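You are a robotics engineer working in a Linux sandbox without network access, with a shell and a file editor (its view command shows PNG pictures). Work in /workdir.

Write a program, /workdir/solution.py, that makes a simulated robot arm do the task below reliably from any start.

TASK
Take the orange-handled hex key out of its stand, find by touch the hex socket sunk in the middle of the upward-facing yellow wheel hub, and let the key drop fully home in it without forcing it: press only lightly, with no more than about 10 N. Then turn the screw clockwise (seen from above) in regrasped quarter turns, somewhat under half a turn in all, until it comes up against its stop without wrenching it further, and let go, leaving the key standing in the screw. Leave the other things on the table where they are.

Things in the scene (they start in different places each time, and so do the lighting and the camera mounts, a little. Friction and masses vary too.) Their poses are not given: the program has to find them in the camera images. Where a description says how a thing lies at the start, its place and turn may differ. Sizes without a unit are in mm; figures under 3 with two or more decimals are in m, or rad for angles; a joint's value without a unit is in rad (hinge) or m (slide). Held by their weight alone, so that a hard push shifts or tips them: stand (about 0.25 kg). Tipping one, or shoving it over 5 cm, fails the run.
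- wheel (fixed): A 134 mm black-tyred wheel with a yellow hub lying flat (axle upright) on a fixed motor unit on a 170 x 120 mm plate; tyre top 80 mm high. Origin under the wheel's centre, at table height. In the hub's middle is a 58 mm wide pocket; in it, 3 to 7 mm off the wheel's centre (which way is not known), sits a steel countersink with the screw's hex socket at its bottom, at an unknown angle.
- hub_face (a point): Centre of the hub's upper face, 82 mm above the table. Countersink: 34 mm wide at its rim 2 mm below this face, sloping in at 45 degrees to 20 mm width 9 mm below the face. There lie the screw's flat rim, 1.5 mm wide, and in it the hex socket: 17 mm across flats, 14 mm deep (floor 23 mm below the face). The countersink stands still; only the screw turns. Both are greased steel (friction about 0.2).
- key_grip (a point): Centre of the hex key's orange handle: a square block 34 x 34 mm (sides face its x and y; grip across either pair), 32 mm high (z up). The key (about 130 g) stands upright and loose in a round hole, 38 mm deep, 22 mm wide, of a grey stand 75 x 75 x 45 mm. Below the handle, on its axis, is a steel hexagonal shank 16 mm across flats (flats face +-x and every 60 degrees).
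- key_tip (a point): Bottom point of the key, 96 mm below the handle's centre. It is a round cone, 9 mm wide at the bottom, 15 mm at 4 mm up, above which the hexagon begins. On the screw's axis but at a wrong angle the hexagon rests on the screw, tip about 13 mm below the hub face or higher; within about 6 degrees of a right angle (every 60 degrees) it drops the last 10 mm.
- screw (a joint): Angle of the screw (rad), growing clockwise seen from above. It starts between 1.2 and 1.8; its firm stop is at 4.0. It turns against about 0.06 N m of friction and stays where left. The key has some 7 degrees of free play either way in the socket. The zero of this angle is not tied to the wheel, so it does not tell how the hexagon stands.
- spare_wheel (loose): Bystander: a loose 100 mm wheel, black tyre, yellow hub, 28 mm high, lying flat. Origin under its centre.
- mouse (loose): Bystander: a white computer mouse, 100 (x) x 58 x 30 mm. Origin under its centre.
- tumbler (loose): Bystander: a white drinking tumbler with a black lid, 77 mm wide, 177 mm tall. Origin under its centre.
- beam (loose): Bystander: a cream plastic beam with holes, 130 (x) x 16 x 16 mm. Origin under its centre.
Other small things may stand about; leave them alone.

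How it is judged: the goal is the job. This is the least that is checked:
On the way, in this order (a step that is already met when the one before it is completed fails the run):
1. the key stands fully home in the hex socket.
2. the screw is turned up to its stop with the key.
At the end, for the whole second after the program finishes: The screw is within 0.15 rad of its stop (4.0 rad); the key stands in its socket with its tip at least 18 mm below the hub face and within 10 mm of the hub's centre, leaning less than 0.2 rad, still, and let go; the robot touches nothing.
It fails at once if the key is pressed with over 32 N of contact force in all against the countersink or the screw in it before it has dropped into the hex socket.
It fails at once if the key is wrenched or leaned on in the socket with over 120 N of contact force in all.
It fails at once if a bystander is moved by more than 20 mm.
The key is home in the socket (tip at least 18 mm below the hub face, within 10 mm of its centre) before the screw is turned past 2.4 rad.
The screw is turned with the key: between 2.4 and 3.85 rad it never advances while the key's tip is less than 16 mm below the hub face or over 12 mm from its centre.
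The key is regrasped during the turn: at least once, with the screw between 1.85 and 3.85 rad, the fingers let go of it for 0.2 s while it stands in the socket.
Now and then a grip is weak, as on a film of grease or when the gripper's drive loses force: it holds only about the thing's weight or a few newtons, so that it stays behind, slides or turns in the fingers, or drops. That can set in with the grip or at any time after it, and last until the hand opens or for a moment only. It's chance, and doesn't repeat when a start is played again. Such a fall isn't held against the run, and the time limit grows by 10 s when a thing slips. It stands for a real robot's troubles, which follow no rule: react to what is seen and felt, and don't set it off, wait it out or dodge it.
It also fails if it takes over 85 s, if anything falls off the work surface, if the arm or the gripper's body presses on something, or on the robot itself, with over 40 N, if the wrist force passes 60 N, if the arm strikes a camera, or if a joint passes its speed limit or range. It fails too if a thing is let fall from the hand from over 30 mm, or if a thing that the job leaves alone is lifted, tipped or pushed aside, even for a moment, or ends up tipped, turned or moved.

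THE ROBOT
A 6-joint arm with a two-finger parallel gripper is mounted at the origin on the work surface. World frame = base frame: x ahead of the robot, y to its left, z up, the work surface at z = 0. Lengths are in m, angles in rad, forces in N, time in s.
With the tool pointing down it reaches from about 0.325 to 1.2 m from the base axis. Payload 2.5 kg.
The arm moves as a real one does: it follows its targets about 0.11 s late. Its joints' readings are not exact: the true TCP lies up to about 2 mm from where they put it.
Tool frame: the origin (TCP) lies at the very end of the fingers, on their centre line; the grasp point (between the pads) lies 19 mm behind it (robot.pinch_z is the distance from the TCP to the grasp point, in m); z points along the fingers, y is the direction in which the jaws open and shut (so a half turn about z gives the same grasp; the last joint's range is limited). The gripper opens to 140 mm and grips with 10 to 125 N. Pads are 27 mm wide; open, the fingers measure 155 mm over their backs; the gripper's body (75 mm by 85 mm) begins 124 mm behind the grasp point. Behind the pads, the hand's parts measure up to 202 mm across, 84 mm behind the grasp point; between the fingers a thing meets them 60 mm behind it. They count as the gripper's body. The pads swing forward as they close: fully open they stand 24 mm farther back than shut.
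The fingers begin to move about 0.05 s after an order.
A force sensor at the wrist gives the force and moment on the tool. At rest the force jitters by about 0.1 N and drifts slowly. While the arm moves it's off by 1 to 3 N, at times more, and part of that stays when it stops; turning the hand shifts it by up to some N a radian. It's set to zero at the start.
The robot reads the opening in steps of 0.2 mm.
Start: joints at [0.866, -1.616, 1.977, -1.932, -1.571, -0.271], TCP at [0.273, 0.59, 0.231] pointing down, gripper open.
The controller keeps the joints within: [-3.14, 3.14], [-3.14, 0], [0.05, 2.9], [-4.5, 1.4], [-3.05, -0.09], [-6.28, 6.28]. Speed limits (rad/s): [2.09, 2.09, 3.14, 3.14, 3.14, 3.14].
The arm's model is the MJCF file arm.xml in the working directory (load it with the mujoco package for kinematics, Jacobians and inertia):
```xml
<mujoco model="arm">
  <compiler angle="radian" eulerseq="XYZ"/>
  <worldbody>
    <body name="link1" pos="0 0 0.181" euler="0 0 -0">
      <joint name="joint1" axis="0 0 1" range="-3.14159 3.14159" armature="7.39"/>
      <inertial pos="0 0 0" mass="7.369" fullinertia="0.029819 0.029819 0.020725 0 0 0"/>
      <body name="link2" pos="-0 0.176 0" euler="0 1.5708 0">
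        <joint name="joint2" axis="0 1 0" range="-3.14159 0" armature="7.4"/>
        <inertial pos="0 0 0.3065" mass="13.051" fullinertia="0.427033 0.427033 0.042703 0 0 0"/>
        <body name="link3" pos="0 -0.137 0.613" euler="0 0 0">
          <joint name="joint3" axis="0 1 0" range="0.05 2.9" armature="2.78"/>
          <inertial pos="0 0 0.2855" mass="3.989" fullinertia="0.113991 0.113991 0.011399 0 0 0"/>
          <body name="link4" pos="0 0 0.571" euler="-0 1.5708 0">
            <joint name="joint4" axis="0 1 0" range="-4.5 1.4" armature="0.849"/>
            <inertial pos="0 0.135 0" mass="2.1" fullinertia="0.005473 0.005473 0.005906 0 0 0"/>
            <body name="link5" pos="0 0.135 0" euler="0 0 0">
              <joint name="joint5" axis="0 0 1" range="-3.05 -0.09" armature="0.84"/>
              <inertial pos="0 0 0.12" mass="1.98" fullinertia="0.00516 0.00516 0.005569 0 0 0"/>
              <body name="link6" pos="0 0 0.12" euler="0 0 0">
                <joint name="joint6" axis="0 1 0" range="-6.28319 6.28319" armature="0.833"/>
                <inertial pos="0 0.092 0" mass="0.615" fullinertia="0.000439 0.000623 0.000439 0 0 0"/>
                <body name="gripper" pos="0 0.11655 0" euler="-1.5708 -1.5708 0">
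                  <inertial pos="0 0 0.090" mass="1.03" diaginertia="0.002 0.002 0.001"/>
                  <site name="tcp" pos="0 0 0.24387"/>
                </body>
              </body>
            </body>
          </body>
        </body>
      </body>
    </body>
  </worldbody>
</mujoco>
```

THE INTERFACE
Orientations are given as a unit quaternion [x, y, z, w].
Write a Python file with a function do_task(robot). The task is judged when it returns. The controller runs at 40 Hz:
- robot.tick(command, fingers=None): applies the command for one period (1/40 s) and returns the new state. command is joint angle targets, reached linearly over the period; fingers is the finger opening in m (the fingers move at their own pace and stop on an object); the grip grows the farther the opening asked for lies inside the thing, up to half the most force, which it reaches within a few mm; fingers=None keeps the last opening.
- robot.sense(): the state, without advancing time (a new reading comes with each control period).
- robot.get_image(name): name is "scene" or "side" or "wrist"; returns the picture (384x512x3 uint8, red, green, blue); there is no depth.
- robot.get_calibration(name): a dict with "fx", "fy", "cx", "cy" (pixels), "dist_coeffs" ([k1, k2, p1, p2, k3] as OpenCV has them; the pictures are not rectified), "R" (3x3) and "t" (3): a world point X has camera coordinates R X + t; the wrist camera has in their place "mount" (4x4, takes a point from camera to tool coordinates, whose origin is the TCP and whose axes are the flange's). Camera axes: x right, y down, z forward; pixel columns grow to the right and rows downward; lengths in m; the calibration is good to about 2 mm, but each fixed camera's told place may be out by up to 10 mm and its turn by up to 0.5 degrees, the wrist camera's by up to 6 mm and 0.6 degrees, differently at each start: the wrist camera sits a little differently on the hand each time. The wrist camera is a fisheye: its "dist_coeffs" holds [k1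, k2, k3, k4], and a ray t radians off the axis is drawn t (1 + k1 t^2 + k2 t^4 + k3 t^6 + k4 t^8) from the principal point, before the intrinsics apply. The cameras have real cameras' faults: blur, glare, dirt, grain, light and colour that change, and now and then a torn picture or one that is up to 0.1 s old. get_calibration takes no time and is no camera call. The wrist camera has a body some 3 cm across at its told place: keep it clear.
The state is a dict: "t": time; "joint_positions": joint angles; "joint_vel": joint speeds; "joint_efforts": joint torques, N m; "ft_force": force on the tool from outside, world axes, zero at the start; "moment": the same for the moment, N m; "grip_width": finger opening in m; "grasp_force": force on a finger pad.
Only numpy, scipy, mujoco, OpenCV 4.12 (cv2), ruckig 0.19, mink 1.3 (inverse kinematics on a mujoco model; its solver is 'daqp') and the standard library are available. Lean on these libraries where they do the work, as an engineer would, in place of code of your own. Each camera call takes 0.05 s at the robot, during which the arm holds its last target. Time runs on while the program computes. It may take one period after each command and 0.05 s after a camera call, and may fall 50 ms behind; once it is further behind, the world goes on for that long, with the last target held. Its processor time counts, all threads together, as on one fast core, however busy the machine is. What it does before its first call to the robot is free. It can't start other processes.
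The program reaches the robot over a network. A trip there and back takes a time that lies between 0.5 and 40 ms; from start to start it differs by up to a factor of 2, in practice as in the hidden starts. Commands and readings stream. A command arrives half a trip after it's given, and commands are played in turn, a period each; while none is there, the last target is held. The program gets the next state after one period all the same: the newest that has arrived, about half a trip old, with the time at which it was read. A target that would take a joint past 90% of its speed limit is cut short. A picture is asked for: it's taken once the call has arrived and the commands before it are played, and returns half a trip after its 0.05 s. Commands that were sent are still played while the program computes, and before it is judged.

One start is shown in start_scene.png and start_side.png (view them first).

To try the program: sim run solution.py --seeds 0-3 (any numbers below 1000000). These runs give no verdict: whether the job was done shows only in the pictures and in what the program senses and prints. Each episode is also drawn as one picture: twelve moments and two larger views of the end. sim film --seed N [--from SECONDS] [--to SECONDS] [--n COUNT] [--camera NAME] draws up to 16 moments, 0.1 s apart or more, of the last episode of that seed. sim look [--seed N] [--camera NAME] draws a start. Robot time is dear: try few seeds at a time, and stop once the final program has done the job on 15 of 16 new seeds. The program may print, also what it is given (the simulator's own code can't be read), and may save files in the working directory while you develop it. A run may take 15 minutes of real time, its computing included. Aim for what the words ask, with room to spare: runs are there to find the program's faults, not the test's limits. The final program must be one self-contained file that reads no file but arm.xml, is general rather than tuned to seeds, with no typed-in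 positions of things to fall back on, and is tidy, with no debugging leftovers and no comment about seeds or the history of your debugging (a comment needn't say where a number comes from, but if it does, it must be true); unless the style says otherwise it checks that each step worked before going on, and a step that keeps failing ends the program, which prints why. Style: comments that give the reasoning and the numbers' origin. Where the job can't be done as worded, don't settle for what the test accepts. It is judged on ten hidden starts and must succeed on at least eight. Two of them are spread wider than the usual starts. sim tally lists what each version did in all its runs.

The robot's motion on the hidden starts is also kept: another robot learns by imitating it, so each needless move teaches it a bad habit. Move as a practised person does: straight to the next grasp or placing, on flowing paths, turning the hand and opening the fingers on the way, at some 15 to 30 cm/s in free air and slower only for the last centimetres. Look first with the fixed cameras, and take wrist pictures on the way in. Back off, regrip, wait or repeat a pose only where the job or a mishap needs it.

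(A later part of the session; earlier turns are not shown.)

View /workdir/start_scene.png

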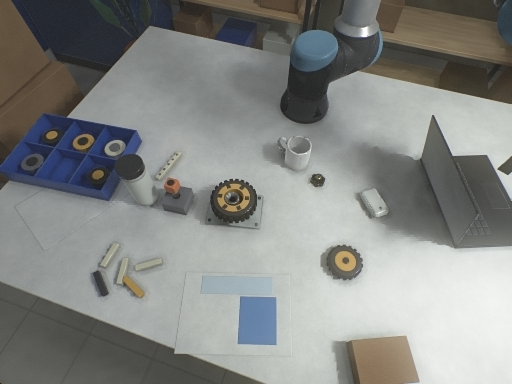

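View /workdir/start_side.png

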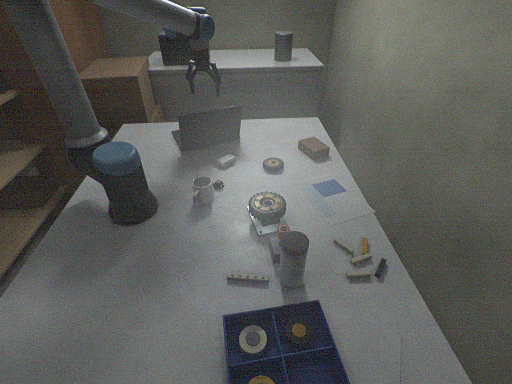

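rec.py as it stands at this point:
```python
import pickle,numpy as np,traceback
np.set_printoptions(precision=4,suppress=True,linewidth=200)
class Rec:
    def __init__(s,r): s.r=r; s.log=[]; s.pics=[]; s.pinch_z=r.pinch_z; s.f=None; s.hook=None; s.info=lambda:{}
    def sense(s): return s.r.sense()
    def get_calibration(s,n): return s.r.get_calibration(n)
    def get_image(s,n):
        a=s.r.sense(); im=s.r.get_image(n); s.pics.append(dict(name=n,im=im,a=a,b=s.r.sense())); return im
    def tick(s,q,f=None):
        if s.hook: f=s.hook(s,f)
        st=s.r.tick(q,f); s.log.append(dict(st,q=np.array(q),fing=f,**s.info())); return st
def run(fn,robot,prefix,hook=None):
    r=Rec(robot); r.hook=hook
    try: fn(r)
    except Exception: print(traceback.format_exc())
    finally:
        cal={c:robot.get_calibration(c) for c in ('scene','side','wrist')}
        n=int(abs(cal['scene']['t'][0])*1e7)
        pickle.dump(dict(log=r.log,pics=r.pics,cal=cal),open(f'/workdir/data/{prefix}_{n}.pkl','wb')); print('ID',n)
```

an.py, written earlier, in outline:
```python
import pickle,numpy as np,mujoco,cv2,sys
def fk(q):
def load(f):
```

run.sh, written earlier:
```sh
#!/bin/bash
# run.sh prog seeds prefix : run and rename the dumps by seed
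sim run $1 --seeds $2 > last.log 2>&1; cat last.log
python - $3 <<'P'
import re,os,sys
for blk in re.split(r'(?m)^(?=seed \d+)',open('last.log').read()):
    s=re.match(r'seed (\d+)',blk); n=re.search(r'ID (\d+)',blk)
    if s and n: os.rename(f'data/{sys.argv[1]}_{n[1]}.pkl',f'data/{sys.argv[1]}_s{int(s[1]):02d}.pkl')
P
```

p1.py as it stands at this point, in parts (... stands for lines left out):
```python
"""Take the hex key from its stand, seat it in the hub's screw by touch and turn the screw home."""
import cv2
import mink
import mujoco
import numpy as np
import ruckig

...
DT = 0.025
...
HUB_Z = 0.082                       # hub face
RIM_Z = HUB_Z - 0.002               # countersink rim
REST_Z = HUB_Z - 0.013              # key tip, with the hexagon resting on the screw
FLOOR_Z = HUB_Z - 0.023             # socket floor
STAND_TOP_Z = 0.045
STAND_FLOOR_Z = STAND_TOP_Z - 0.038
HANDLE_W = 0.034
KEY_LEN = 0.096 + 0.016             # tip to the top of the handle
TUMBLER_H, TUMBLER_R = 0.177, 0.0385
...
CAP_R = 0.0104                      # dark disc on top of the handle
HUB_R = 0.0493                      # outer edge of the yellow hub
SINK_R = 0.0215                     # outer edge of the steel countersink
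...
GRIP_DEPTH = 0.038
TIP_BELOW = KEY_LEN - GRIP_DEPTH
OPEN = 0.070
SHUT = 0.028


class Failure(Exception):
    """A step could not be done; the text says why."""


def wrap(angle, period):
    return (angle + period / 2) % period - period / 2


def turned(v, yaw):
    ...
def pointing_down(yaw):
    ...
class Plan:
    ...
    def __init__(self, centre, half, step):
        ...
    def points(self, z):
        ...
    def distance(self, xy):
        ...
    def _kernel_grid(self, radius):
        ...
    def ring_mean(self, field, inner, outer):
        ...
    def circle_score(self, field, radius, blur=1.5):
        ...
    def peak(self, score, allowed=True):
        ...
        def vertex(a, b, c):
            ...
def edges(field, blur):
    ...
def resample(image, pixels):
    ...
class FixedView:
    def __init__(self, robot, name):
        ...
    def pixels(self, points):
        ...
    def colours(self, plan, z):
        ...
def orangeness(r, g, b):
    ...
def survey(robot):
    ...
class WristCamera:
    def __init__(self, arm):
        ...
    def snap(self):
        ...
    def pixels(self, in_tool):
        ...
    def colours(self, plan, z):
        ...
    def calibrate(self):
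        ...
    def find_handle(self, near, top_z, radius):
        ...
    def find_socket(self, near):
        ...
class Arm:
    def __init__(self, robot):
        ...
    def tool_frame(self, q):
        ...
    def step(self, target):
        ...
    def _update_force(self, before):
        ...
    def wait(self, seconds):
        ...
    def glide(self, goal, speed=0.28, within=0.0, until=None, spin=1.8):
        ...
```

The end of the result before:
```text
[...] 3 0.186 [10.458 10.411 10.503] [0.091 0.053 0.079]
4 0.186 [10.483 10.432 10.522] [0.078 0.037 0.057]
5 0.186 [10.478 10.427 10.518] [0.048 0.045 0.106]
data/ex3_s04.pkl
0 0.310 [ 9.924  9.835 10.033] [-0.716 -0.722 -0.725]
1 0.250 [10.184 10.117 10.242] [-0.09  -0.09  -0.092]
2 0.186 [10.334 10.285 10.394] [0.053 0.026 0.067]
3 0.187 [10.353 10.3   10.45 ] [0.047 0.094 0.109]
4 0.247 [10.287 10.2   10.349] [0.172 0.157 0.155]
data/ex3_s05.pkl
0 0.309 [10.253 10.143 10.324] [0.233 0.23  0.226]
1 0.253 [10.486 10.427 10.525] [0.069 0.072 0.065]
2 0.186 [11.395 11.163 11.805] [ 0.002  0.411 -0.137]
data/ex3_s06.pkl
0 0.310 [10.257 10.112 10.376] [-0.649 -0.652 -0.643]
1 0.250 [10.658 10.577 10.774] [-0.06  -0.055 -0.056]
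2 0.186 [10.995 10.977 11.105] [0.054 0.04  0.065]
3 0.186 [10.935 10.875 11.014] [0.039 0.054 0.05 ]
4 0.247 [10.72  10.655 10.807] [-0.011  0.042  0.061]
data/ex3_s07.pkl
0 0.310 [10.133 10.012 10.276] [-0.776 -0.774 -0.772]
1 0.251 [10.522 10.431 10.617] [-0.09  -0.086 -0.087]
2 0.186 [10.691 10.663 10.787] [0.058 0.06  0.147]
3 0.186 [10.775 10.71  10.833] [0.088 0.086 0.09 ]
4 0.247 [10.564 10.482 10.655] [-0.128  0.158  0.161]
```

```bash
cd /workdir; cat > solution.py <<'E'
"""Take the hex key from its stand, seat it in the hub's screw by touch, and turn the screw to its stop.

The fixed cameras place things to about 15 mm, the wrist camera to about 1 mm on the way in, and
touch does the rest. Lengths are in m, angles in rad. Yaw grows anticlockwise seen from above, so
the screw is driven by lowering it.
"""
from collections import deque

import cv2
import mink
import mujoco
import numpy as np
import ruckig

cv2.setNumThreads(1)  # the processor time of all threads counts

DT = 1 / 40
QUARTER = np.pi / 2

# From the task's description.
HUB_Z = 0.082
RIM_Z = HUB_Z - 0.002            # the countersink's rim
REST_Z = HUB_Z - 0.013           # the key's tip while its hexagon rests on the screw
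FLOOR_Z = HUB_Z - 0.023          # the socket's floor
STAND_FLOOR_Z = 0.045 - 0.038
KEY_LENGTH = 0.096 + 0.016       # from the tip to the top of the handle
KEY_WEIGHT = 1.3                 # N
TUMBLER_HEIGHT, TUMBLER_RADIUS = 0.177, 0.0385
LEAST_TRAVEL = 4.0 - 1.8         # the screw cannot meet its stop sooner

# Radii measured in wrist pictures.
CAP_RADIUS = 0.0104              # the dark disc on top of the handle
HUB_RADIUS = 0.0493              # the yellow hub's outer edge
SINK_RADIUS = 0.0215             # the steel countersink's outer edge

# The grip.
GRIP_DEPTH = 0.038               # fingertips below the handle's top: the pads cover all its 32 mm
TIP_BELOW = KEY_LENGTH - GRIP_DEPTH
OPEN = 0.070                     # 11 mm to spare each side of the handle's 48 mm diagonal
SHUT = 0.028                     # far enough inside the 34 mm handle for the full grip, about 61 N

# Heights of the fingertips in free air.
CRUISE_Z = 0.25                  # the tallest thing on the way, a laptop's lid, measured 0.21 m
HOVER_Z = TUMBLER_HEIGHT + 0.018
CARRY_Z = HUB_Z + 0.034 + TIP_BELOW

# Touch. The stiffnesses and the lever were measured with the key resting on the screw.
PRESS = 6.0                      # N while seating; with overshoot it stays below the 10 N allowed
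HOLD = 1.5                       # N while turning: just keeps the key on the socket's floor
STIFFNESS_Z = 13000.0            # N/m
YIELD_XY = 0.0012                # m/s per N; against 3 N/mm this is a time constant of twice the lag
MOMENT_LEVER = 0.43              # from the wrist sensor's reference point to the key's tip
DRIVE_TORQUE = 0.045             # N m: above rubbing on the rim (0.01), below the screw's friction (0.06)
STOP_TORQUE = 0.14               # N m: over twice the screw's friction


class Failure(Exception):
    """A step could not be done; the text says why."""


class KeyLost(Exception):
    """The key is no longer in the hand or where it was put."""


def wrap(angle, period):
    return (angle + period / 2) % period - period / 2


def heading(angle):
    return np.array([np.cos(angle), np.sin(angle)])


def turned(v, angle):
    return v[0] * heading(angle) + v[1] * heading(angle + QUARTER)


def distance(a, b):
    return np.linalg.norm(np.subtract(a, b))


# ---------------------------------------------------------------------------------------------
# Seeing. All heights are known, so a picture is redrawn as a top view of the plane that a feature
# lies in. There the feature has its true size and shape, and a fixed template finds it.
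# ---------------------------------------------------------------------------------------------

def resample(image, pixels):
    return cv2.remap(image, pixels.astype(np.float32), None, cv2.INTER_LINEAR,
                     borderMode=cv2.BORDER_REPLICATE)


def edges(field, blur):
    """Gradient along rows and columns, scaled to saturate so that exposure and glare matter little."""
    field = cv2.GaussianBlur(field, (0, 0), blur)
    gx, gy = cv2.Sobel(field, -1, 0, 1), cv2.Sobel(field, -1, 1, 0)
    size = np.hypot(gx, gy)
    size += np.percentile(size[::2, ::2], 90) + 1e-6
    return gx / size, gy / size


def orange(r, g, b):
    """Positive on the handle; zero on grey things and on the yellow hub."""
    return np.maximum(r - 1.6 * g + 0.6 * b, 0)


class Plan:
    """A square grid on a horizontal plane, with the template searches done on it."""

    def __init__(self, centre, half, step):
        self.step = step
        ticks = np.arange(-round(half / step), round(half / step) + 1) * step
        self.x, self.y = np.meshgrid(centre[0] + ticks, centre[1] + ticks, indexing="ij")

    def points(self, z):
        return np.dstack([self.x, self.y, np.full_like(self.x, z)])

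    def distance(self, xy):
        return np.hypot(self.x - xy[0], self.y - xy[1])

    def _template_grid(self, radius):
        grid = Plan((0, 0), radius + 4 * self.step, self.step)
        return grid.x, grid.y, grid.distance((0, 0)) + 1e-9

    def ring_mean(self, field, inner, outer):
        r = self._template_grid(outer)[2]
        ring = ((r >= inner) & (r <= outer)).astype(np.float32)
        return cv2.filter2D(field, -1, ring / ring.sum())

    def circle_score(self, field, radius, blur=1.5):
        """Up to 1 at the centre of a circle across which the field rises outwards."""
        gx, gy = edges(field, blur)
        x, y, r = self._template_grid(radius)
        ring = np.exp(-0.5 * ((r - radius) / self.step) ** 2)
        ring /= ring.sum()
        return cv2.filter2D(gx, -1, ring * x / r) + cv2.filter2D(gy, -1, ring * y / r)

    def peak(self, score, allowed=True):
        """Place (refined by a parabola per axis) and value of the best score."""
        inner = np.where(allowed, score, -np.inf)[1:-1, 1:-1]
        i, j = np.add(np.unravel_index(inner.argmax(), inner.shape), 1)

        def vertex(a, b, c):
            return np.clip(0.5 * (a - c) / min(a - 2 * b + c, -1e-9), -0.5, 0.5)

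        shift = np.array([vertex(*score[i - 1:i + 2, j]), vertex(*score[i, j - 1:j + 2])])
        return np.array([self.x[i, j], self.y[i, j]]) + self.step * shift, inner[i - 1, j - 1]


class FixedView:
    """One picture from a fixed camera."""

    def __init__(self, robot, name):
        self.cal = robot.get_calibration(name)
        self.image = robot.get_image(name).astype(np.float32)

    def colours(self, plan, z):
        """Red, green and blue of the top view, relative to the white table that fills most of it."""
        c = self.cal
        p = plan.points(z) @ c["R"].T + c["t"]
        x, y = p[..., 0] / p[..., 2], p[..., 1] / p[..., 2]
        k1, k2, p1, p2, k3 = c["dist_coeffs"]
        r = x * x + y * y
        radial = 1 + r * (k1 + r * (k2 + r * k3))
        u = c["fx"] * (x * radial + 2 * p1 * x * y + p2 * (r + 2 * x * x)) + c["cx"]
        v = c["fy"] * (y * radial + p1 * (r + 2 * y * y) + 2 * p2 * x * y) + c["cy"]
        view = resample(self.image, np.dstack([u, v]))
        return cv2.split(view / (np.median(view[::4, ::4].reshape(-1, 3), axis=0) + 1))


class Survey:
    """Rough places from the two fixed cameras. Their scores are added: only a thing at the assumed
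    height falls on the same spot in both, and one camera still serves when the other is blocked."""

    def __init__(self, robot):
        self.views = [FixedView(robot, name) for name in ("scene", "side")]
        self.plan = Plan((0.55, -0.05), 0.55, 0.005)
        self.table = (self.plan.distance((0, 0)) > 0.25) & (self.plan.x > 0.15) & (self.plan.x < 0.9)

    def handle(self, z):
        """A small orange patch with no orange around it."""
        plan, score = self.plan, 0
        for view in self.views:
            r, g, b = view.colours(plan, z)
            patch = np.clip(5 * (r - g - 0.5 * abs(g - b)) / (r + g + b + 0.3), 0, 1)
            score += plan.ring_mean(patch, 0, 0.02) - plan.ring_mean(patch, 0.035, 0.05)
        xy, quality = plan.peak(score, self.table)
        return xy if quality > 0.25 else None

    def hub(self):
        """A yellow ring of the hub's size; the loose wheels' yellow discs are smaller."""
        plan, score = self.plan, 0
        for view in self.views:
            r, g, b = view.colours(plan, HUB_Z)
            yellow = np.clip(4 * (np.minimum(r, 1.5 * g) - b) / (r + g + b + 0.3), 0, 1)
            score += (plan.ring_mean(yellow, 0.030, 0.046) - 0.5 * plan.ring_mean(yellow, 0, 0.014)
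                      - 0.5 * plan.ring_mean(yellow, 0.054, 0.066))
        xy, quality = plan.peak(score, self.table)
        return xy if quality > 0.4 else None

    def tumbler(self):
        """An evenly dark disc above a light body. Only the scene camera: in the other the lid glares."""
        plan = self.plan
        lid, body = (np.log(np.max(self.views[0].colours(plan, z), axis=0) + 0.05)
                     for z in (TUMBLER_HEIGHT - 0.005, 0.06))
        lightest = cv2.dilate(cv2.blur(lid, (2, 2)), cv2.getStructuringElement(cv2.MORPH_ELLIPSE, (11, 11)))
        contrast = np.clip(cv2.erode(body, np.ones((5, 5))) - lightest, 0, 0.6)
        return plan.peak(contrast * np.clip(plan.circle_score(lid, TUMBLER_RADIUS, 0.6), 0, 1), self.table)[0]


class WristCamera:
    """The latest wrist picture, with the hand's pose when it was taken."""

    def __init__(self, arm):
        self.arm = arm
        self.cal = arm.robot.get_calibration("wrist")
        self.shift = np.zeros(3)                    # true less told mount, in the tool frame
        self.shifts = Plan((0, 0), 0.010, 0.0005)   # 6 mm and 0.6 degrees come to 8.3 mm at the pads
        self.shift_votes = 0
        self.image = self.tool = self.opening = None

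    def snap(self):
        robot = self.arm.robot
        before = robot.sense()
        self.image = robot.get_image("wrist").astype(np.float32)
        after = robot.sense()
        late = 0.05 / max(after["t"] - before["t"], 0.05)  # the exposure is 0.05 s before the return
        self.tool = self.arm.tool_frame(late * before["joint_positions"] + (1 - late) * after["joint_positions"])
        self.opening = after["grip_width"]

    def _pixels(self, in_tool):
        c = self.cal
        p = (in_tool - c["mount"][:3, 3]) @ c["mount"][:3, :3]
        r = np.hypot(p[..., 0], p[..., 1]) + 1e-12
        t = np.arctan2(r, p[..., 2])
        scale = t * np.polyval([*c["dist_coeffs"][::-1], 1], t * t) / r
        return np.stack([c["fx"] * scale * p[..., 0] + c["cx"], c["fy"] * scale * p[..., 1] + c["cy"]], -1)

    def colours(self, plan, z):
        in_tool = (plan.points(z) - self.tool[:3, 3]) @ self.tool[:3, :3]
        return cv2.split(resample(self.image, self._pixels(in_tool - self.shift)))

    def calibrate(self):
        """Find the mount's sideways error by laying the pads' known outline on their dark silhouette."""
        tip = -0.005  # at OPEN the pads stand this far back
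        inner, outer, half = self.opening / 2 + 0.0004, self.opening / 2 + 0.007, 0.013
        lines = []
        for side, length in ((1, 0.055), (-1, 0.030)):  # a knuckle hides most of the second pad
            corners = np.array([(half, outer, tip - length), (half, outer, tip), (half, inner, tip),
                                (-half, inner, tip), (-half, inner, tip - length)])[::side] * [1, side, 1]
            lines += [np.linspace(a, b, 11)[2:-2] for a, b in zip(corners, corners[1:])]
        lines = np.array(lines)
        along = self._pixels(lines[:, -1]) - self._pixels(lines[:, 0])
        along = np.repeat(along / np.linalg.norm(along, axis=1, keepdims=True), lines.shape[1], axis=0)
        gv, gu = edges(np.log(cv2.cvtColor(self.image, cv2.COLOR_RGB2GRAY) + 5), 0.8)
        pixels = self._pixels(lines.reshape(1, -1, 3) - self.shifts.points(0).reshape(-1, 1, 3))
        outward = resample(gv, pixels) * along[:, 0] - resample(gu, pixels) * along[:, 1]
        self.shift_votes += outward.mean(axis=1).reshape(self.shifts.x.shape)
        self.shift[:2] = self.shifts.peak(self.shift_votes)[0]

    def handle(self, near, top_z, radius):
        """Centre and yaw of an upright handle, from the dark disc on it and its sides; or None."""
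        plan = Plan(near, radius + 0.03, 0.0007)
        r, g, b = self.colours(plan, top_z)
        body = orange(r, g, b)
        framed = plan.ring_mean(body, 0.012, 0.016) - plan.ring_mean(body, 0, 0.008)
        allowed = (plan.distance(near) < radius) & (framed > 0.5 * framed.max())
        xy, quality = plan.peak(plan.circle_score(r - b, CAP_RADIUS), allowed)
        if quality < 0.35:
            return None
        gx, gy = edges(body, 1.5)
        normals = (gx + 1j * gy)[abs(plan.distance(xy) - 0.021) < 0.006]
        angle, weight = np.angle(normals), abs(normals) ** 3
        yaw = np.angle(np.sum(weight * np.exp(4j * angle))) / 4
        for _ in range(3):  # climb to the peak, away from the slanted edges of the side faces
            off = wrap(angle - yaw, QUARTER)
            yaw += np.average(off, weights=weight * np.exp(-(off / 0.2) ** 2) + 1e-12)
        return xy, yaw

    def held_handle(self):
        """Where the held handle appears beside the tool's axis (ahead, left of the hand's yaw); or None."""
        tcp = self.tool[:3, 3]
        found = self.handle(tcp[:2], tcp[2] + GRIP_DEPTH, 0.016)
        return None if found is None else turned(found[0] - tcp[:2], -self.arm.pose[3])

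    def socket(self, near):
        """Centre of the countersink, at most 7 mm from the hub's; or None. Steel is bright in blue."""
        plan = Plan(near, 0.09, 0.001)
        r, _, b = self.colours(plan, HUB_Z)
        hub, hub_quality = plan.peak(plan.circle_score(b - r, HUB_RADIUS), plan.distance(near) < 0.038)
        plan = Plan(hub, 0.035, 0.0005)
        b = self.colours(plan, RIM_Z)[2]
        xy, quality = plan.peak(plan.circle_score(-b, SINK_RADIUS), plan.distance(hub) < 0.009)
        return xy if min(hub_quality, quality) > 0.25 else None


# ---------------------------------------------------------------------------------------------
# Moving and feeling. A pose is (x, y, z, yaw) of the TCP, with the tool pointing down.
# ---------------------------------------------------------------------------------------------

class Arm:
    def __init__(self, robot):
        self.model = mujoco.MjModel.from_xml_path("arm.xml")
        self.data = mujoco.MjData(self.model)
        self.ik = mink.Configuration(self.model)
        self.ik_task = mink.FrameTask("tcp", "site", position_cost=1.0, orientation_cost=1.0)
        self.robot = robot
        self.state = robot.sense()
        self.ik.update(self.state["joint_positions"])
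        frame = self.tool_frame(self.state["joint_positions"])
        self.target = np.r_[frame[:3, 3], np.arctan2(frame[1, 0], frame[0, 0])]
        self.pose = self.target.copy()
        self.velocity, self.acceleration = np.zeros(4), np.zeros(4)
        self.fingers = None
        self.force_drift = 0.0
        self.moments, self.moment_zero = deque([np.zeros(3)], maxlen=8), np.zeros(3)

    def tool_frame(self, q):
        self.data.qpos[:] = q
        mujoco.mj_kinematics(self.model, self.data)
        frame = np.eye(4)
        frame[:3, :3], frame[:3, 3] = self.data.site_xmat[0].reshape(3, 3), self.data.site_xpos[0]
        return frame

    def step(self, target):
        """Command a pose for one period and take the new readings."""
        self.target = np.array(target, float)
        self.velocity, self.acceleration = np.zeros(4), np.zeros(4)
        down = mink.SO3.from_z_radians(self.target[3]) @ mink.SO3.from_x_radians(np.pi)
        self.ik_task.set_target(mink.SE3.from_rotation_and_translation(down, self.target[:3]))
        for _ in range(2):
            self.ik.integrate_inplace(mink.solve_ik(self.ik, [self.ik_task], 1.0, "daqp", limits=[]), 1.0)
        self.state = self.robot.tick(self.ik.q, self.fingers)
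        frame = self.tool_frame(self.state["joint_positions"])
        lag = wrap(np.arctan2(frame[1, 0], frame[0, 0]) - self.target[3], 2 * np.pi)
        self.pose = np.r_[frame[:3, 3], self.target[3] + lag]
        self.moments.append(self.state["moment"])
        self._track_force_drift()

    def _track_force_drift(self):
        """The wrist sensor is quick, but its zero shifts with travel and turning. While the arm all but
        stands, the joint torques less gravity give the same force without a shift: lean on them slowly."""
        if np.abs(self.state["joint_vel"][:5]).max() > 0.04:
            return
        self.data.qpos[:] = self.state["joint_positions"]
        mujoco.mj_forward(self.model, self.data)
        jacobian = np.zeros((6, 6))
        mujoco.mj_jacSite(self.model, self.data, jacobian[:3], jacobian[3:], 0)
        wrench = np.linalg.solve(jacobian.T, self.data.qfrc_bias - self.state["joint_efforts"])
        self.force_drift += 0.05 * np.clip(self.state["ft_force"][2] - wrench[2] - self.force_drift, -1.5, 1.5)

    def tare_moment(self):
        self.moment_zero = np.mean(self.moments, axis=0)

    @property
    def press(self):
        """Upward force on the held key from whatever it stands on."""
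        return self.state["ft_force"][2] - self.force_drift + KEY_WEIGHT

    @property
    def side_force(self):
        """Sideways force at the key's tip, from the moment: on its long lever it is the finer sensor."""
        moment = self.state["moment"] - self.moment_zero
        return np.array([-moment[1], moment[0]]) / MOMENT_LEVER

    def torque(self, samples):
        """Resistance to clockwise turning, averaged over the last few readings."""
        return np.mean(list(self.moments)[-samples:], axis=0)[2] - self.moment_zero[2]

    @property
    def empty(self):
        return self.state["grip_width"] < SHUT + 0.002

    @property
    def firm(self):
        """Full pad force, and the handle square in the fingers (they then read 32 mm)."""
        return self.state["grasp_force"] > 30 and SHUT + 0.002 <= self.state["grip_width"] < 0.035

    def wait(self, seconds):
        for _ in range(round(seconds / DT)):
            self.step(self.target)

    def glide(self, goal, speed=0.28, within=0.0, until=None):
        """Move smoothly towards goal. Returns early, still moving, when `within` that distance of it or
        when `until()` holds, so that the next glide rounds the corner. False if `until` ended it."""
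        goal = np.array(goal, float)
        request, result = ruckig.InputParameter(4), ruckig.OutputParameter(4)
        request.current_position, request.target_position = self.target, goal
        request.current_velocity, request.current_acceleration = self.velocity, self.acceleration
        way = abs(goal - self.target)[:3]
        request.max_velocity = [*(speed * np.maximum(way / (np.linalg.norm(way) + 1e-9), 0.6)), 2.2]
        request.max_acceleration, request.max_jerk = [0.8, 0.8, 0.8, 6.0], [6.0, 6.0, 6.0, 40.0]
        request.synchronization = ruckig.Synchronization.Phase
        generator = ruckig.Ruckig(4, DT)
        while True:
            status = generator.update(request, result)
            result.pass_to_input(request)
            self.step(result.new_position)
            self.velocity, self.acceleration = np.array(result.new_velocity), np.array(result.new_acceleration)
            if until and until():
                return False
            left = (goal - self.target) * [1, 1, 1, 0.05]  # a radian of yaw counts as 5 cm
            if status != ruckig.Result.Working or np.linalg.norm(left) < within:
                return True

    def brake(self):
        """Come to rest over a little more than the stopping distance."""
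        self.glide(self.target + self.velocity * (0.08 + np.linalg.norm(self.velocity[:3]) / 1.6))

    def open(self, width=OPEN):
        """Open, and return once the pads are clear of the handle."""
        self.fingers = width
        self.wait(0.15)

    def close(self):
        """Close on the handle. The pads swing forward as they shut and at full speed would knock the key
        down with some 14 N, so the last millimetres go slowly. Tares the moment before they touch."""
        self.fingers = 0.038
        for _ in range(20):
            self.step(self.target)
            if self.state["grip_width"] < 0.052:
                break
        self.tare_moment()
        for self.fingers in np.linspace(0.037, SHUT, 8):
            self.step(self.target)
        self.wait(0.075)


# ---------------------------------------------------------------------------------------------
# The job.
# ---------------------------------------------------------------------------------------------

class Job:
    def __init__(self, robot):
        self.arm = Arm(robot)
        self.camera = WristCamera(self.arm)
        self.stand = self.hub = self.tumbler = None
        self.axis = None                    # the socket's axis, refined by touch
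        self.offset = np.zeros(2)           # the key's axis beside the tool's, turning with the hand
        self.in_transit = deque(maxlen=5)   # height steps that the lagging arm has not yet made
        self.travel = 0.0                   # the most that the screw can have been turned

    def run(self):
        self.look_around()
        self.fly_to_stand()
        for _ in range(3):
            try:
                self.take_key()
                self.seat(*self.carry())
                self.turn_screw()
                self.withdraw()
                return
            except KeyLost as loss:
                print(f"The key was lost {loss}.")
                self.recover_key()
        raise Failure("the key was lost three times")

    def see(self, find):
        """Result of `find` on a wrist picture; a torn or smeared one is taken again."""
        for _ in range(3):
            self.camera.snap()
            found = find()
            if found is not None:
                return found
            self.arm.brake()
        return None

    # ----- Fetching the key -----

    def look_around(self):
        for _ in range(3):
            survey = Survey(self.arm.robot)
            self.stand, self.hub = survey.handle(STAND_FLOOR_Z + 0.096), survey.hub()
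            if self.stand is not None and self.hub is not None:
                self.tumbler = survey.tumbler()
                return
        raise Failure("the fixed cameras do not show both the key and the hub")

    def fly_to_stand(self):
        """One arc to above the key. Beside the tumbler, the hand turns its narrow side towards it, so that
        the turn onto the handle (45 degrees at most) cannot bring a knuckle against it."""
        arm = self.arm
        yaw, beside = arm.target[3], self.tumbler - self.stand
        if np.linalg.norm(beside) < 0.16:
            yaw += wrap(np.arctan2(beside[1], beside[0]) - yaw, np.pi)
        arm.glide([*self.stand, CRUISE_Z, yaw], within=0.3)
        arm.fingers = OPEN
        arm.glide([*self.stand, HOVER_Z, yaw], within=0.012)

    def aim_at_handle(self, radius):
        """Correct the stand's place from a wrist picture; returns the nearest yaw square to the handle."""
        def find():
            self.camera.calibrate()
            return self.camera.handle(self.stand, STAND_FLOOR_Z + KEY_LENGTH, radius)

        found = self.see(find)
        if found is None:
            raise KeyLost("from its stand")
        self.stand, yaw = found
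        return self.arm.target[3] + wrap(yaw - self.arm.target[3], QUARTER)

    def take_key(self):
        """Grip the handle and pull the key out; returns on the way up, with the tip leaving the hole."""
        arm = self.arm
        top = STAND_FLOOR_Z + KEY_LENGTH
        grip_z = top - GRIP_DEPTH
        yaw = self.aim_at_handle(0.04)
        arm.glide([*self.stand, top + 0.016, yaw], within=0.003)
        for _ in range(4):
            yaw = self.aim_at_handle(0.025)
            if distance(self.stand, arm.target[:2]) > 0.006:  # line up before the pads pass the handle
                arm.glide([*self.stand, arm.target[2], yaw], within=0.002)
            arm.glide([*self.stand, grip_z, yaw], speed=0.15)
            arm.close()
            if arm.firm and arm.glide([*self.stand, CARRY_Z, yaw], within=0.04, until=lambda: not arm.firm):
                return
            print("The grip gave way over the stand; gripping again.")
            arm.brake()
            if not arm.empty:  # hand the key back down into its hole; it may have slid, so feel for the floor
                arm.wait(0.1)
                if arm.target[2] > grip_z + 0.015:
                    arm.glide([*self.stand, grip_z + 0.015, yaw], speed=0.015, until=lambda: arm.press > 4)
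            arm.open()
            arm.wait(0.2)
        raise Failure("the key keeps slipping out of the fingers at the stand")

    def carry(self):
        """Bring the key over the socket. Returns where the handle appears in the hand, and whether the grip
        held all the way."""
        arm, camera = self.arm, self.camera
        yaw, held = arm.target[3], True

        def dropped():
            nonlocal held
            held = held and arm.firm
            return arm.empty

        def fly(xy, z, within):
            if not arm.glide([*xy, z, yaw], within=within, until=dropped):
                raise KeyLost("on the way to the hub")

        if min(distance(p, self.tumbler) for p in np.linspace(self.stand, self.hub, 50)) < 0.09:
            over = TUMBLER_HEIGHT + 0.03 + TIP_BELOW
            fly(self.stand, over, 0.02)
            fly(self.hub, over, 0.03)
        fly(self.hub, CARRY_Z, 0.01)
        # A picture taken on the move may be stale, so two in a row must agree. Lower than this the handle
        # would hide the countersink.
        self.axis = None
        for _ in range(4):
            earlier, self.axis = self.axis, self.see(lambda: camera.socket(self.hub))
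            if self.axis is None:
                raise Failure("the wrist camera does not show the countersink")
            handle = camera.held_handle()
            if handle is None:
                handle = self.see(camera.held_handle)
            if handle is None:
                raise KeyLost("over the hub")
            if earlier is not None and distance(earlier, self.axis) < 0.003:
                return handle, held
            fly(self.axis, min(arm.target[2], HUB_Z + 0.016 + TIP_BELOW + self.slide(handle)), 0.002)
        raise Failure("the pictures of the countersink do not agree")

    def slide(self, handle):
        """How far the key has slid down in the fingers. The camera looks from 69 mm ahead and 186 mm above
        the handle's top, so a lower handle appears farther ahead; up to 1.5 mm is the grasp's own error."""
        return 0.186 * handle[0] / (0.069 - handle[0]) if handle[0] > 0.0015 else 0.0

    def recover_key(self):
        raise Failure("no recovery")

    # ----- Seating it -----

    @property
    def tip_z(self):
        return self.arm.pose[2] - TIP_BELOW

    def feel(self, press, spin=0.0, sink=0.0, sway=(0.0, 0.0), lowest=0.0):
        """One period in contact: give way sideways, hold the press, turn clockwise about the key's axis.
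        `sink` is a speed for going down while nothing is felt, `lowest` a bound on the TCP's height."""
        arm = self.arm
        self.axis = self.axis + np.clip(YIELD_XY * arm.side_force, -0.006, 0.006) * DT
        # The arm is stiff and 0.11 s late: counting the steps still under way keeps the loop from ringing.
        # In free air this rule alone descends at 3 mm/s.
        rise = np.clip(-0.6 * ((press - arm.press) / STIFFNESS_Z + sum(self.in_transit)), -0.004 * DT, 0.02 * DT)
        if sink and arm.press < 2:
            rise = -sink * DT
        rise = max(rise, lowest - arm.target[2])
        self.in_transit.append(rise)
        yaw = arm.target[3] - spin * DT
        arm.step([*(self.axis + sway - turned(self.offset, yaw)), arm.target[2] + rise, yaw])

    def seat(self, handle, held):
        """Lower the key into the countersink and get it fully home in the socket."""
        arm = self.arm
        slide = self.slide(handle)
        trusted = held and not slide
        self.offset = handle if trusted else np.zeros(2)
        # A key placed to within 6 mm touches nothing down to 5 mm above its resting height.
        start = REST_Z + 0.005 if trusted else RIM_Z + 0.003 + slide
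        yaw = arm.target[3]
        arm.glide([*(self.axis - turned(self.offset, yaw)), start + TIP_BELOW, yaw], speed=0.08,
                  until=lambda: arm.press > 6)
        arm.tare_moment()
        for _ in range(4):
            self.in_transit.clear()
            outcome = self.hunt() if trusted else self.set_down()
            if outcome == "home":
                now = self.see(self.camera.held_handle)
                if now is not None and distance(now, handle) < 0.0012:  # else the depth was the key's sliding
                    return
            if outcome == "engaged":  # let go, its own weight takes it the rest of the way
                self.regrip(arm.target[3], FLOOR_Z)
                return
            print(f"The key is not seated ({outcome}); gripping again.")
            self.regrip(arm.target[3], REST_Z)
            handle, trusted = self.see(self.camera.held_handle), True
            if handle is None:
                raise KeyLost("in the countersink")
        raise Failure("the key does not go home in the socket")

    def set_down(self):
        """Stand a key that has shifted in the fingers on the screw, letting the countersink centre it."""
        arm, resting = self.arm, 0
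        for _ in range(round(10 / DT)):
            self.feel(4.0, sink=0.005 if arm.firm else 0.01)
            if arm.empty:
                raise KeyLost("in the countersink")
            resting = resting + 1 if arm.press > 3 and np.linalg.norm(arm.side_force) < 0.8 else 0
            if resting > 8 or self.tip_z < FLOOR_Z:
                break
        return "shifted"

    def hunt(self):
        """Press lightly and turn until the hexagon drops in, then follow it down to the floor."""
        arm = self.arm
        swept = caught = 0.0
        touched = False
        for _ in range(round(14 / DT)):
            if not arm.firm or self.tip_z < FLOOR_Z - 0.003:
                return "slipped"
            bearing = arm.press > 3
            touched |= bearing
            commanded = arm.target[2] - TIP_BELOW
            if self.tip_z < FLOOR_Z + 0.003 and bearing:
                return "home"
            if self.tip_z < REST_Z - 0.0015:  # in the socket: quickly down, slowly for the last 2 mm
                caught += DT * bearing
                self.feel(PRESS, sink=0.009 * (commanded > FLOOR_Z + 0.002))
            elif arm.torque(4) > DRIVE_TORQUE and touched:  # the flanks have caught: ease off, or the screw turns
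                caught += DT
                self.feel(PRESS, spin=-0.2)
            elif bearing:
                # The key can rest 1 mm off centre but only drops within half that. A small circling sway
                # carries it over the centre, and bumping the countersink draws the circle there too.
                swept += 0.45 * DT
                sway = min(0.0009, 0.006 * swept) * heading(swept * 28)
                self.feel(PRESS, spin=0.45, sway=sway)
            else:
                self.feel(PRESS, sink=0.009 * (commanded > REST_Z + 0.002 and not touched))
            if caught > 0.6:
                self.travel += swept
                return "engaged"
            if swept > 2.2:  # two of the hexagon's periods
                break
        return "no drop"

    def regrip(self, yaw, tip_z, askew=0.12):
        """Let go of the key, which stands with its tip at tip_z, and take it again near the given yaw.
        The hand stays on the socket's axis, so closing sets a leaning key upright."""
        arm = self.arm
        arm.open()
        self.offset = np.zeros(2)
        arm.glide([*self.axis, tip_z + TIP_BELOW, yaw], speed=0.15)
        found = self.see(lambda: self.camera.handle(self.axis, tip_z + KEY_LENGTH, 0.02))
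        if found is None:
            raise KeyLost("from the socket")
        twist = wrap(found[1] - yaw, QUARTER)
        if abs(twist) > askew:  # within the key's free play the pads square it themselves
            arm.glide(arm.target + [0, 0, 0, twist])
        arm.close()
        self.in_transit.clear()

    # ----- Turning the screw -----

    def turn_screw(self):
        arm = self.arm
        for _ in range(6):
            start = arm.target[3]
            outcome = self.stroke()
            if outcome == "stop":
                return
            if outcome != "quarter":
                print(f"The turn was cut short ({outcome}); gripping again.")
            self.regrip(start + wrap(arm.target[3] - start, QUARTER), FLOOR_Z,
                        askew=0.12 if outcome == "quarter" else 0.03)
        raise Failure("the screw does not come up against its stop")

    def stroke(self):
        """Turn clockwise by a quarter, or until the stop is felt."""
        arm = self.arm
        end, lowest = arm.target[3] - QUARTER, arm.target[2] - 0.001
        # The stop measured 3.5 N m/rad stiff. Met at 0.3 rad/s, the arm's lag adds 0.1 N m at most.
        spin, brisk, creep, ramp = 0.0, 1.2, 0.3, 3.5
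        while (left := arm.target[3] - end) > 1e-6:
            if not arm.firm:
                return "slipped"
            if arm.torque(2) > STOP_TORQUE:
                # Unwind what the stop has taken up, so that the key does not spring when it is let go.
                unwind = arm.pose[3] - arm.target[3] + 0.05
                for _ in range(4):
                    self.feel(HOLD, spin=-unwind / (4 * DT), lowest=lowest)
                arm.wait(0.05)
                return "stop" if self.travel > LEAST_TRAVEL - 0.5 else "jammed"
            clear = max(LEAST_TRAVEL - 0.15 - self.travel, 0)  # seating may have nudged the screw
            spin = min(spin + ramp * DT, brisk, np.sqrt(creep ** 2 + 2 * ramp * clear),
                       np.sqrt(2 * ramp * left), left / DT)
            self.travel += spin * DT
            self.feel(HOLD, spin=spin, lowest=lowest)
        for _ in range(3):  # the arm catches up
            self.feel(HOLD, lowest=lowest)
        return "quarter"

    def withdraw(self):
        """Let go, lift the fingers clear of the handle and see that the key still stands."""
        arm = self.arm
        arm.open()
        arm.glide(arm.target + [0, 0, GRIP_DEPTH + 0.015, 0], speed=0.2)
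        arm.wait(0.1)
        found = self.see(lambda: self.camera.handle(self.axis, FLOOR_Z + KEY_LENGTH, 0.02))
        if found is None:
            raise KeyLost("from the socket")
        lean = distance(found[0], self.axis) / KEY_LENGTH
        print(f"Done: stop felt after {self.travel:.2f} rad; the key stands, leaning {lean:.2f} rad.")


def do_task(robot):
    job = Job(robot)
    try:
        job.run()
    except Failure as failure:
        job.arm.brake()
        print(f"Gave up: {failure}.")
E
cat > dev.py <<'E'
import sys; sys.path.insert(0,'/workdir')
import rec,solution as S,numpy as np
def traced(cls,names):
    for n in names:
        def mk(f,n):
            def g(s,*a,**k):
                arm=s.arm; t=arm.state['t']; r=f(s,*a,**k); print(f"  {n} {t:.1f}-{arm.state['t']:.1f} yaw {arm.target[3]:.2f} tip {1e3*(arm.pose[2]-S.TIP_BELOW):.1f} ->",r, '' if s.axis is None else (s.axis*1e3).round(1)); return r
            return g
        setattr(cls,n,mk(getattr(cls,n),n))
traced(S.Job,['take_key','carry','hunt','set_down','regrip','stroke','recover_key'])
def do_task(robot): rec.run(S.do_task,robot,'dev')
E
cat > summ.py <<'E'
from an import *
for s in sys.argv[1:]:
    o=load(f'data/dev_s{int(s):02d}.pkl');g=o['grasp_force'];f=np.array([l['fing'] or 1 for l in o['d']['log']])
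    near=(o['p'][:,2]<150)&(o['p'][:,2]>125)&(o['t']>7)&(f<.04)
    shut=np.convolve(f<.0281,np.ones(4))[:len(f)]>=4;weak=shut&(g<40)
    print(s,'T %.1f Fz %.1f Flat %.1f Mz %.2f'%(o['t'][-1],(o['ft_force'][near,2]+1.3).max() if near.any() else 0,np.hypot(*o['moment'][near,:2].T).max()/.43 if near.any() else 0,o['moment'][:,2].max()),'weak',o['t'][weak][[0,-1]] if weak.any() else '',g[weak][:6])
E
./run.sh dev.py 0-7 dev | grep -v drawn; python summ.py 0 1 2 3 4 5 6 7
```

```text
seed 0: ran (13.35 s)
  peaks (forces smoothed over 0.04 s; joint_speed as a share of its limit): {'wrist_N': 4.52, 'joint_speed': 0.28}
  printed:
      take_key 3.1-5.6 yaw 0.83 tip 49.3 -> None 
      carry 5.6-6.9 yaw 0.84 tip 107.7 -> (array([-0.0002,  0.0001]), True) [485.5  54.1]
      hunt 7.7-11.2 yaw 0.18 tip 67.1 -> engaged [486.2  52.7]
    The key was lost from the socket.
    Gave up: no recovery.
    ID 1827144
seed 1: ran (27.71 s)
  peaks (forces smoothed over 0.04 s; joint_speed as a share of its limit): {'wrist_N': 8.63, 'joint_speed': 0.69}
  printed:
      take_key 3.7-6.2 yaw 0.95 tip 51.3 -> None 
      carry 6.2-8.5 yaw 0.95 tip 107.1 -> (array([0.0006, 0.0014]), True) [622.5 121.5]
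      hunt 9.3-13.2 yaw 0.59 tip 59.4 -> home [622.3 121.5]
      stroke 13.2-14.9 yaw -0.98 tip 59.5 -> quarter [625.1 117.9]
      regrip 14.9-16.8 yaw 0.59 tip 59.3 -> None [625.1 117.9]
      stroke 16.8-16.9 yaw 0.57 tip 59.2 -> slipped [624.8 118.4]
    The turn was cut short (slipped); gripping again.
      regrip 16.9-18.2 yaw 0.69 tip 59.3 -> None [624.8 118.4]
      stroke 18.2-19.9 yaw -0.10 tip 59.3 -> slipped [624.2 117. ]
    The turn was cut short (slipped); gripping again.
      regrip 19.9-22.3 yaw 1.56 tip 59.3 -> None [624.2 117. ]
      stroke 22.3-22.5 yaw 1.52 tip 59.1 -> slipped [623.2 117. ]
    The turn was cut short (slipped); gripping again.
      regrip 22.5-23.6 yaw 1.55 tip 59.3 -> None [623.2 117. ]
      stroke 23.6-25.4 yaw 1.15 tip 59.3 -> stop [622.4 116.7]
    Done: stop felt after 2.91 rad; the key stands, leaning 0.04 rad.
    ID 1449809
seed 2: ran (22.32 s)
  peaks (forces smoothed over 0.04 s; joint_speed as a share of its limit): {'wrist_N': 5.66, 'joint_speed': 0.69}
  printed:
      take_key 3.1-5.8 yaw 0.52 tip 51.3 -> None 
      carry 5.8-7.3 yaw 0.52 tip 107.1 -> (array([0.0002, 0.0001]), True) [603.5  52.6]
      hunt 8.0-12.5 yaw -0.12 tip 59.4 -> home [602.9  51.8]
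      stroke 12.5-14.3 yaw -1.69 tip 59.4 -> quarter [602.1  50.9]
      regrip 14.3-16.2 yaw -0.12 tip 59.3 -> None [602.1  50.9]
      stroke 16.2-20.0 yaw -1.41 tip 59.4 -> stop [601.6  51.5]
    Done: stop felt after 2.95 rad; the key stands, leaning 0.01 rad.
    ID 2034582
seed 3: ran (21.54 s)
  peaks (forces smoothed over 0.04 s; joint_speed as a share of its limit): {'wrist_N': 6.77, 'joint_speed': 0.69}
  printed:
      take_key 3.7-6.2 yaw -0.09 tip 51.2 -> None 
      carry 6.2-8.3 yaw -0.10 tip 107.1 -> (array([-0.0001, -0.0001]), True) [532.   69.2]
      hunt 9.0-13.0 yaw -0.50 tip 59.2 -> home [531.3  68.3]
      stroke 13.0-14.8 yaw -2.07 tip 59.2 -> quarter [531.4  68. ]
      regrip 14.8-16.7 yaw -0.50 tip 59.3 -> None [531.4  68. ]
      stroke 16.7-19.2 yaw -1.41 tip 59.4 -> stop [531.3  67.8]
    Done: stop felt after 2.57 rad; the key stands, leaning 0.00 rad.
    ID 1955395
seed 4: ran (19.97 s, 0.07 s of it while the program computed)
  peaks (forces smoothed over 0.04 s; joint_speed as a share of its limit): {'wrist_N': 5.33, 'joint_speed': 0.69}
  printed:
      take_key 3.6-6.3 yaw 0.43 tip 49.3 -> None 
      carry 6.3-8.0 yaw 0.43 tip 107.7 -> (array([0.0006, 0.0005]), True) [653.5 -24.6]
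      hunt 8.7-11.9 yaw 0.43 tip 59.4 -> home [653.8 -24.6]
      stroke 11.9-13.7 yaw -1.14 tip 59.5 -> quarter [654.2 -26.9]
      regrip 13.7-15.6 yaw 0.43 tip 59.3 -> None [654.2 -26.9]
      stroke 15.6-17.7 yaw -0.34 tip 59.4 -> stop [653.2 -27.2]
    Done: stop felt after 2.43 rad; the key stands, leaning 0.01 rad.
    ID 1503623
seed 5: ran (27.32 s)
  peaks (forces smoothed over 0.04 s; joint_speed as a share of its limit): {'wrist_N': 5.61, 'joint_speed': 0.69}
  printed:
      take_key 3.7-6.1 yaw 1.37 tip 53.2 -> None 
      carry 6.1-8.5 yaw 1.37 tip 106.5 -> (array([0.0003, 0.0003]), True) [564.6 149.5]
      hunt 9.2-13.8 yaw 0.71 tip 59.3 -> home [564.8 148.5]
      stroke 13.8-15.6 yaw -0.86 tip 59.3 -> quarter [564.8 147. ]
      regrip 15.6-17.4 yaw 0.71 tip 59.3 -> None [564.8 147. ]
      stroke 17.4-21.8 yaw -0.86 tip 59.4 -> quarter [563.6 147.1]
      regrip 21.8-24.3 yaw 0.93 tip 59.3 -> None [563.6 147.1]
      stroke 24.3-25.0 yaw 0.85 tip 59.3 -> stop [563.4 146.9]
    Done: stop felt after 3.30 rad; the key stands, leaning 0.02 rad.
    ID 2079044
seed 6: ran (21.82 s)
  peaks (forces smoothed over 0.04 s; joint_speed as a share of its limit): {'wrist_N': 6.37, 'joint_speed': 0.69}
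  printed:
      take_key 3.8-6.4 yaw 2.09 tip 51.2 -> None 
      carry 6.4-8.1 yaw 2.09 tip 107.1 -> (array([-0.0004,  0.0003]), True) [638.7 -73.9]
      hunt 8.8-13.0 yaw 1.62 tip 59.3 -> home [639.5 -74.5]
      stroke 13.0-14.7 yaw 0.05 tip 59.3 -> quarter [640.3 -73.7]
      regrip 14.7-16.7 yaw 1.62 tip 59.3 -> None [640.3 -73.7]
      stroke 16.7-19.5 yaw 0.61 tip 59.4 -> stop [641. -74.]
    Done: stop felt after 2.67 rad; the key stands, leaning 0.00 rad.
    ID 1606640
seed 7: ran (21.98 s)
  peaks (forces smoothed over 0.04 s; joint_speed as a share of its limit): {'wrist_N': 5.8, 'joint_speed': 0.69}
  printed:
      take_key 3.6-6.3 yaw 0.37 tip 49.4 -> None 
      carry 6.3-8.9 yaw 0.38 tip 106.0 -> (array([0.0005, 0.0001]), True) [559.9 168.7]
      hunt 9.6-13.8 yaw -0.04 tip 59.4 -> home [560.  167.4]
      stroke 13.8-15.5 yaw -1.61 tip 59.4 -> quarter [559.7 167. ]
      regrip 15.5-17.5 yaw -0.04 tip 59.3 -> None [559.7 167. ]
      stroke 17.5-19.7 yaw -0.85 tip 59.4 -> stop [559.6 167.1]
    Done: stop felt after 2.47 rad; the key stands, leaning 0.00 rad.
    ID 1860562
8 run
0 T 12.0 Fz 5.0 Flat 1.5 Mz 0.02 weak [  5.91  11.17] [ 36.25  33.32  32.30  31.89  31.74  31.67]
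1 T 26.3 Fz 8.7 Flat 7.4 Mz 0.20 weak [ 16.94  22.48] [ 25.14  21.17  33.97  18.20]
2 T 20.9 Fz 7.3 Flat 2.3 Mz 0.21 weak  []
3 T 20.1 Fz 7.6 Flat 3.3 Mz 0.20 weak  []
4 T 18.6 Fz 7.1 Flat 2.4 Mz 0.21 weak  []
5 T 25.9 Fz 10.0 Flat 2.1 Mz 0.20 weak  []
6 T 20.4 Fz 7.4 Flat 2.8 Mz 0.22 weak  []
7 T 20.6 Fz 8.4 Flat 3.1 Mz 0.20 weak  []
```

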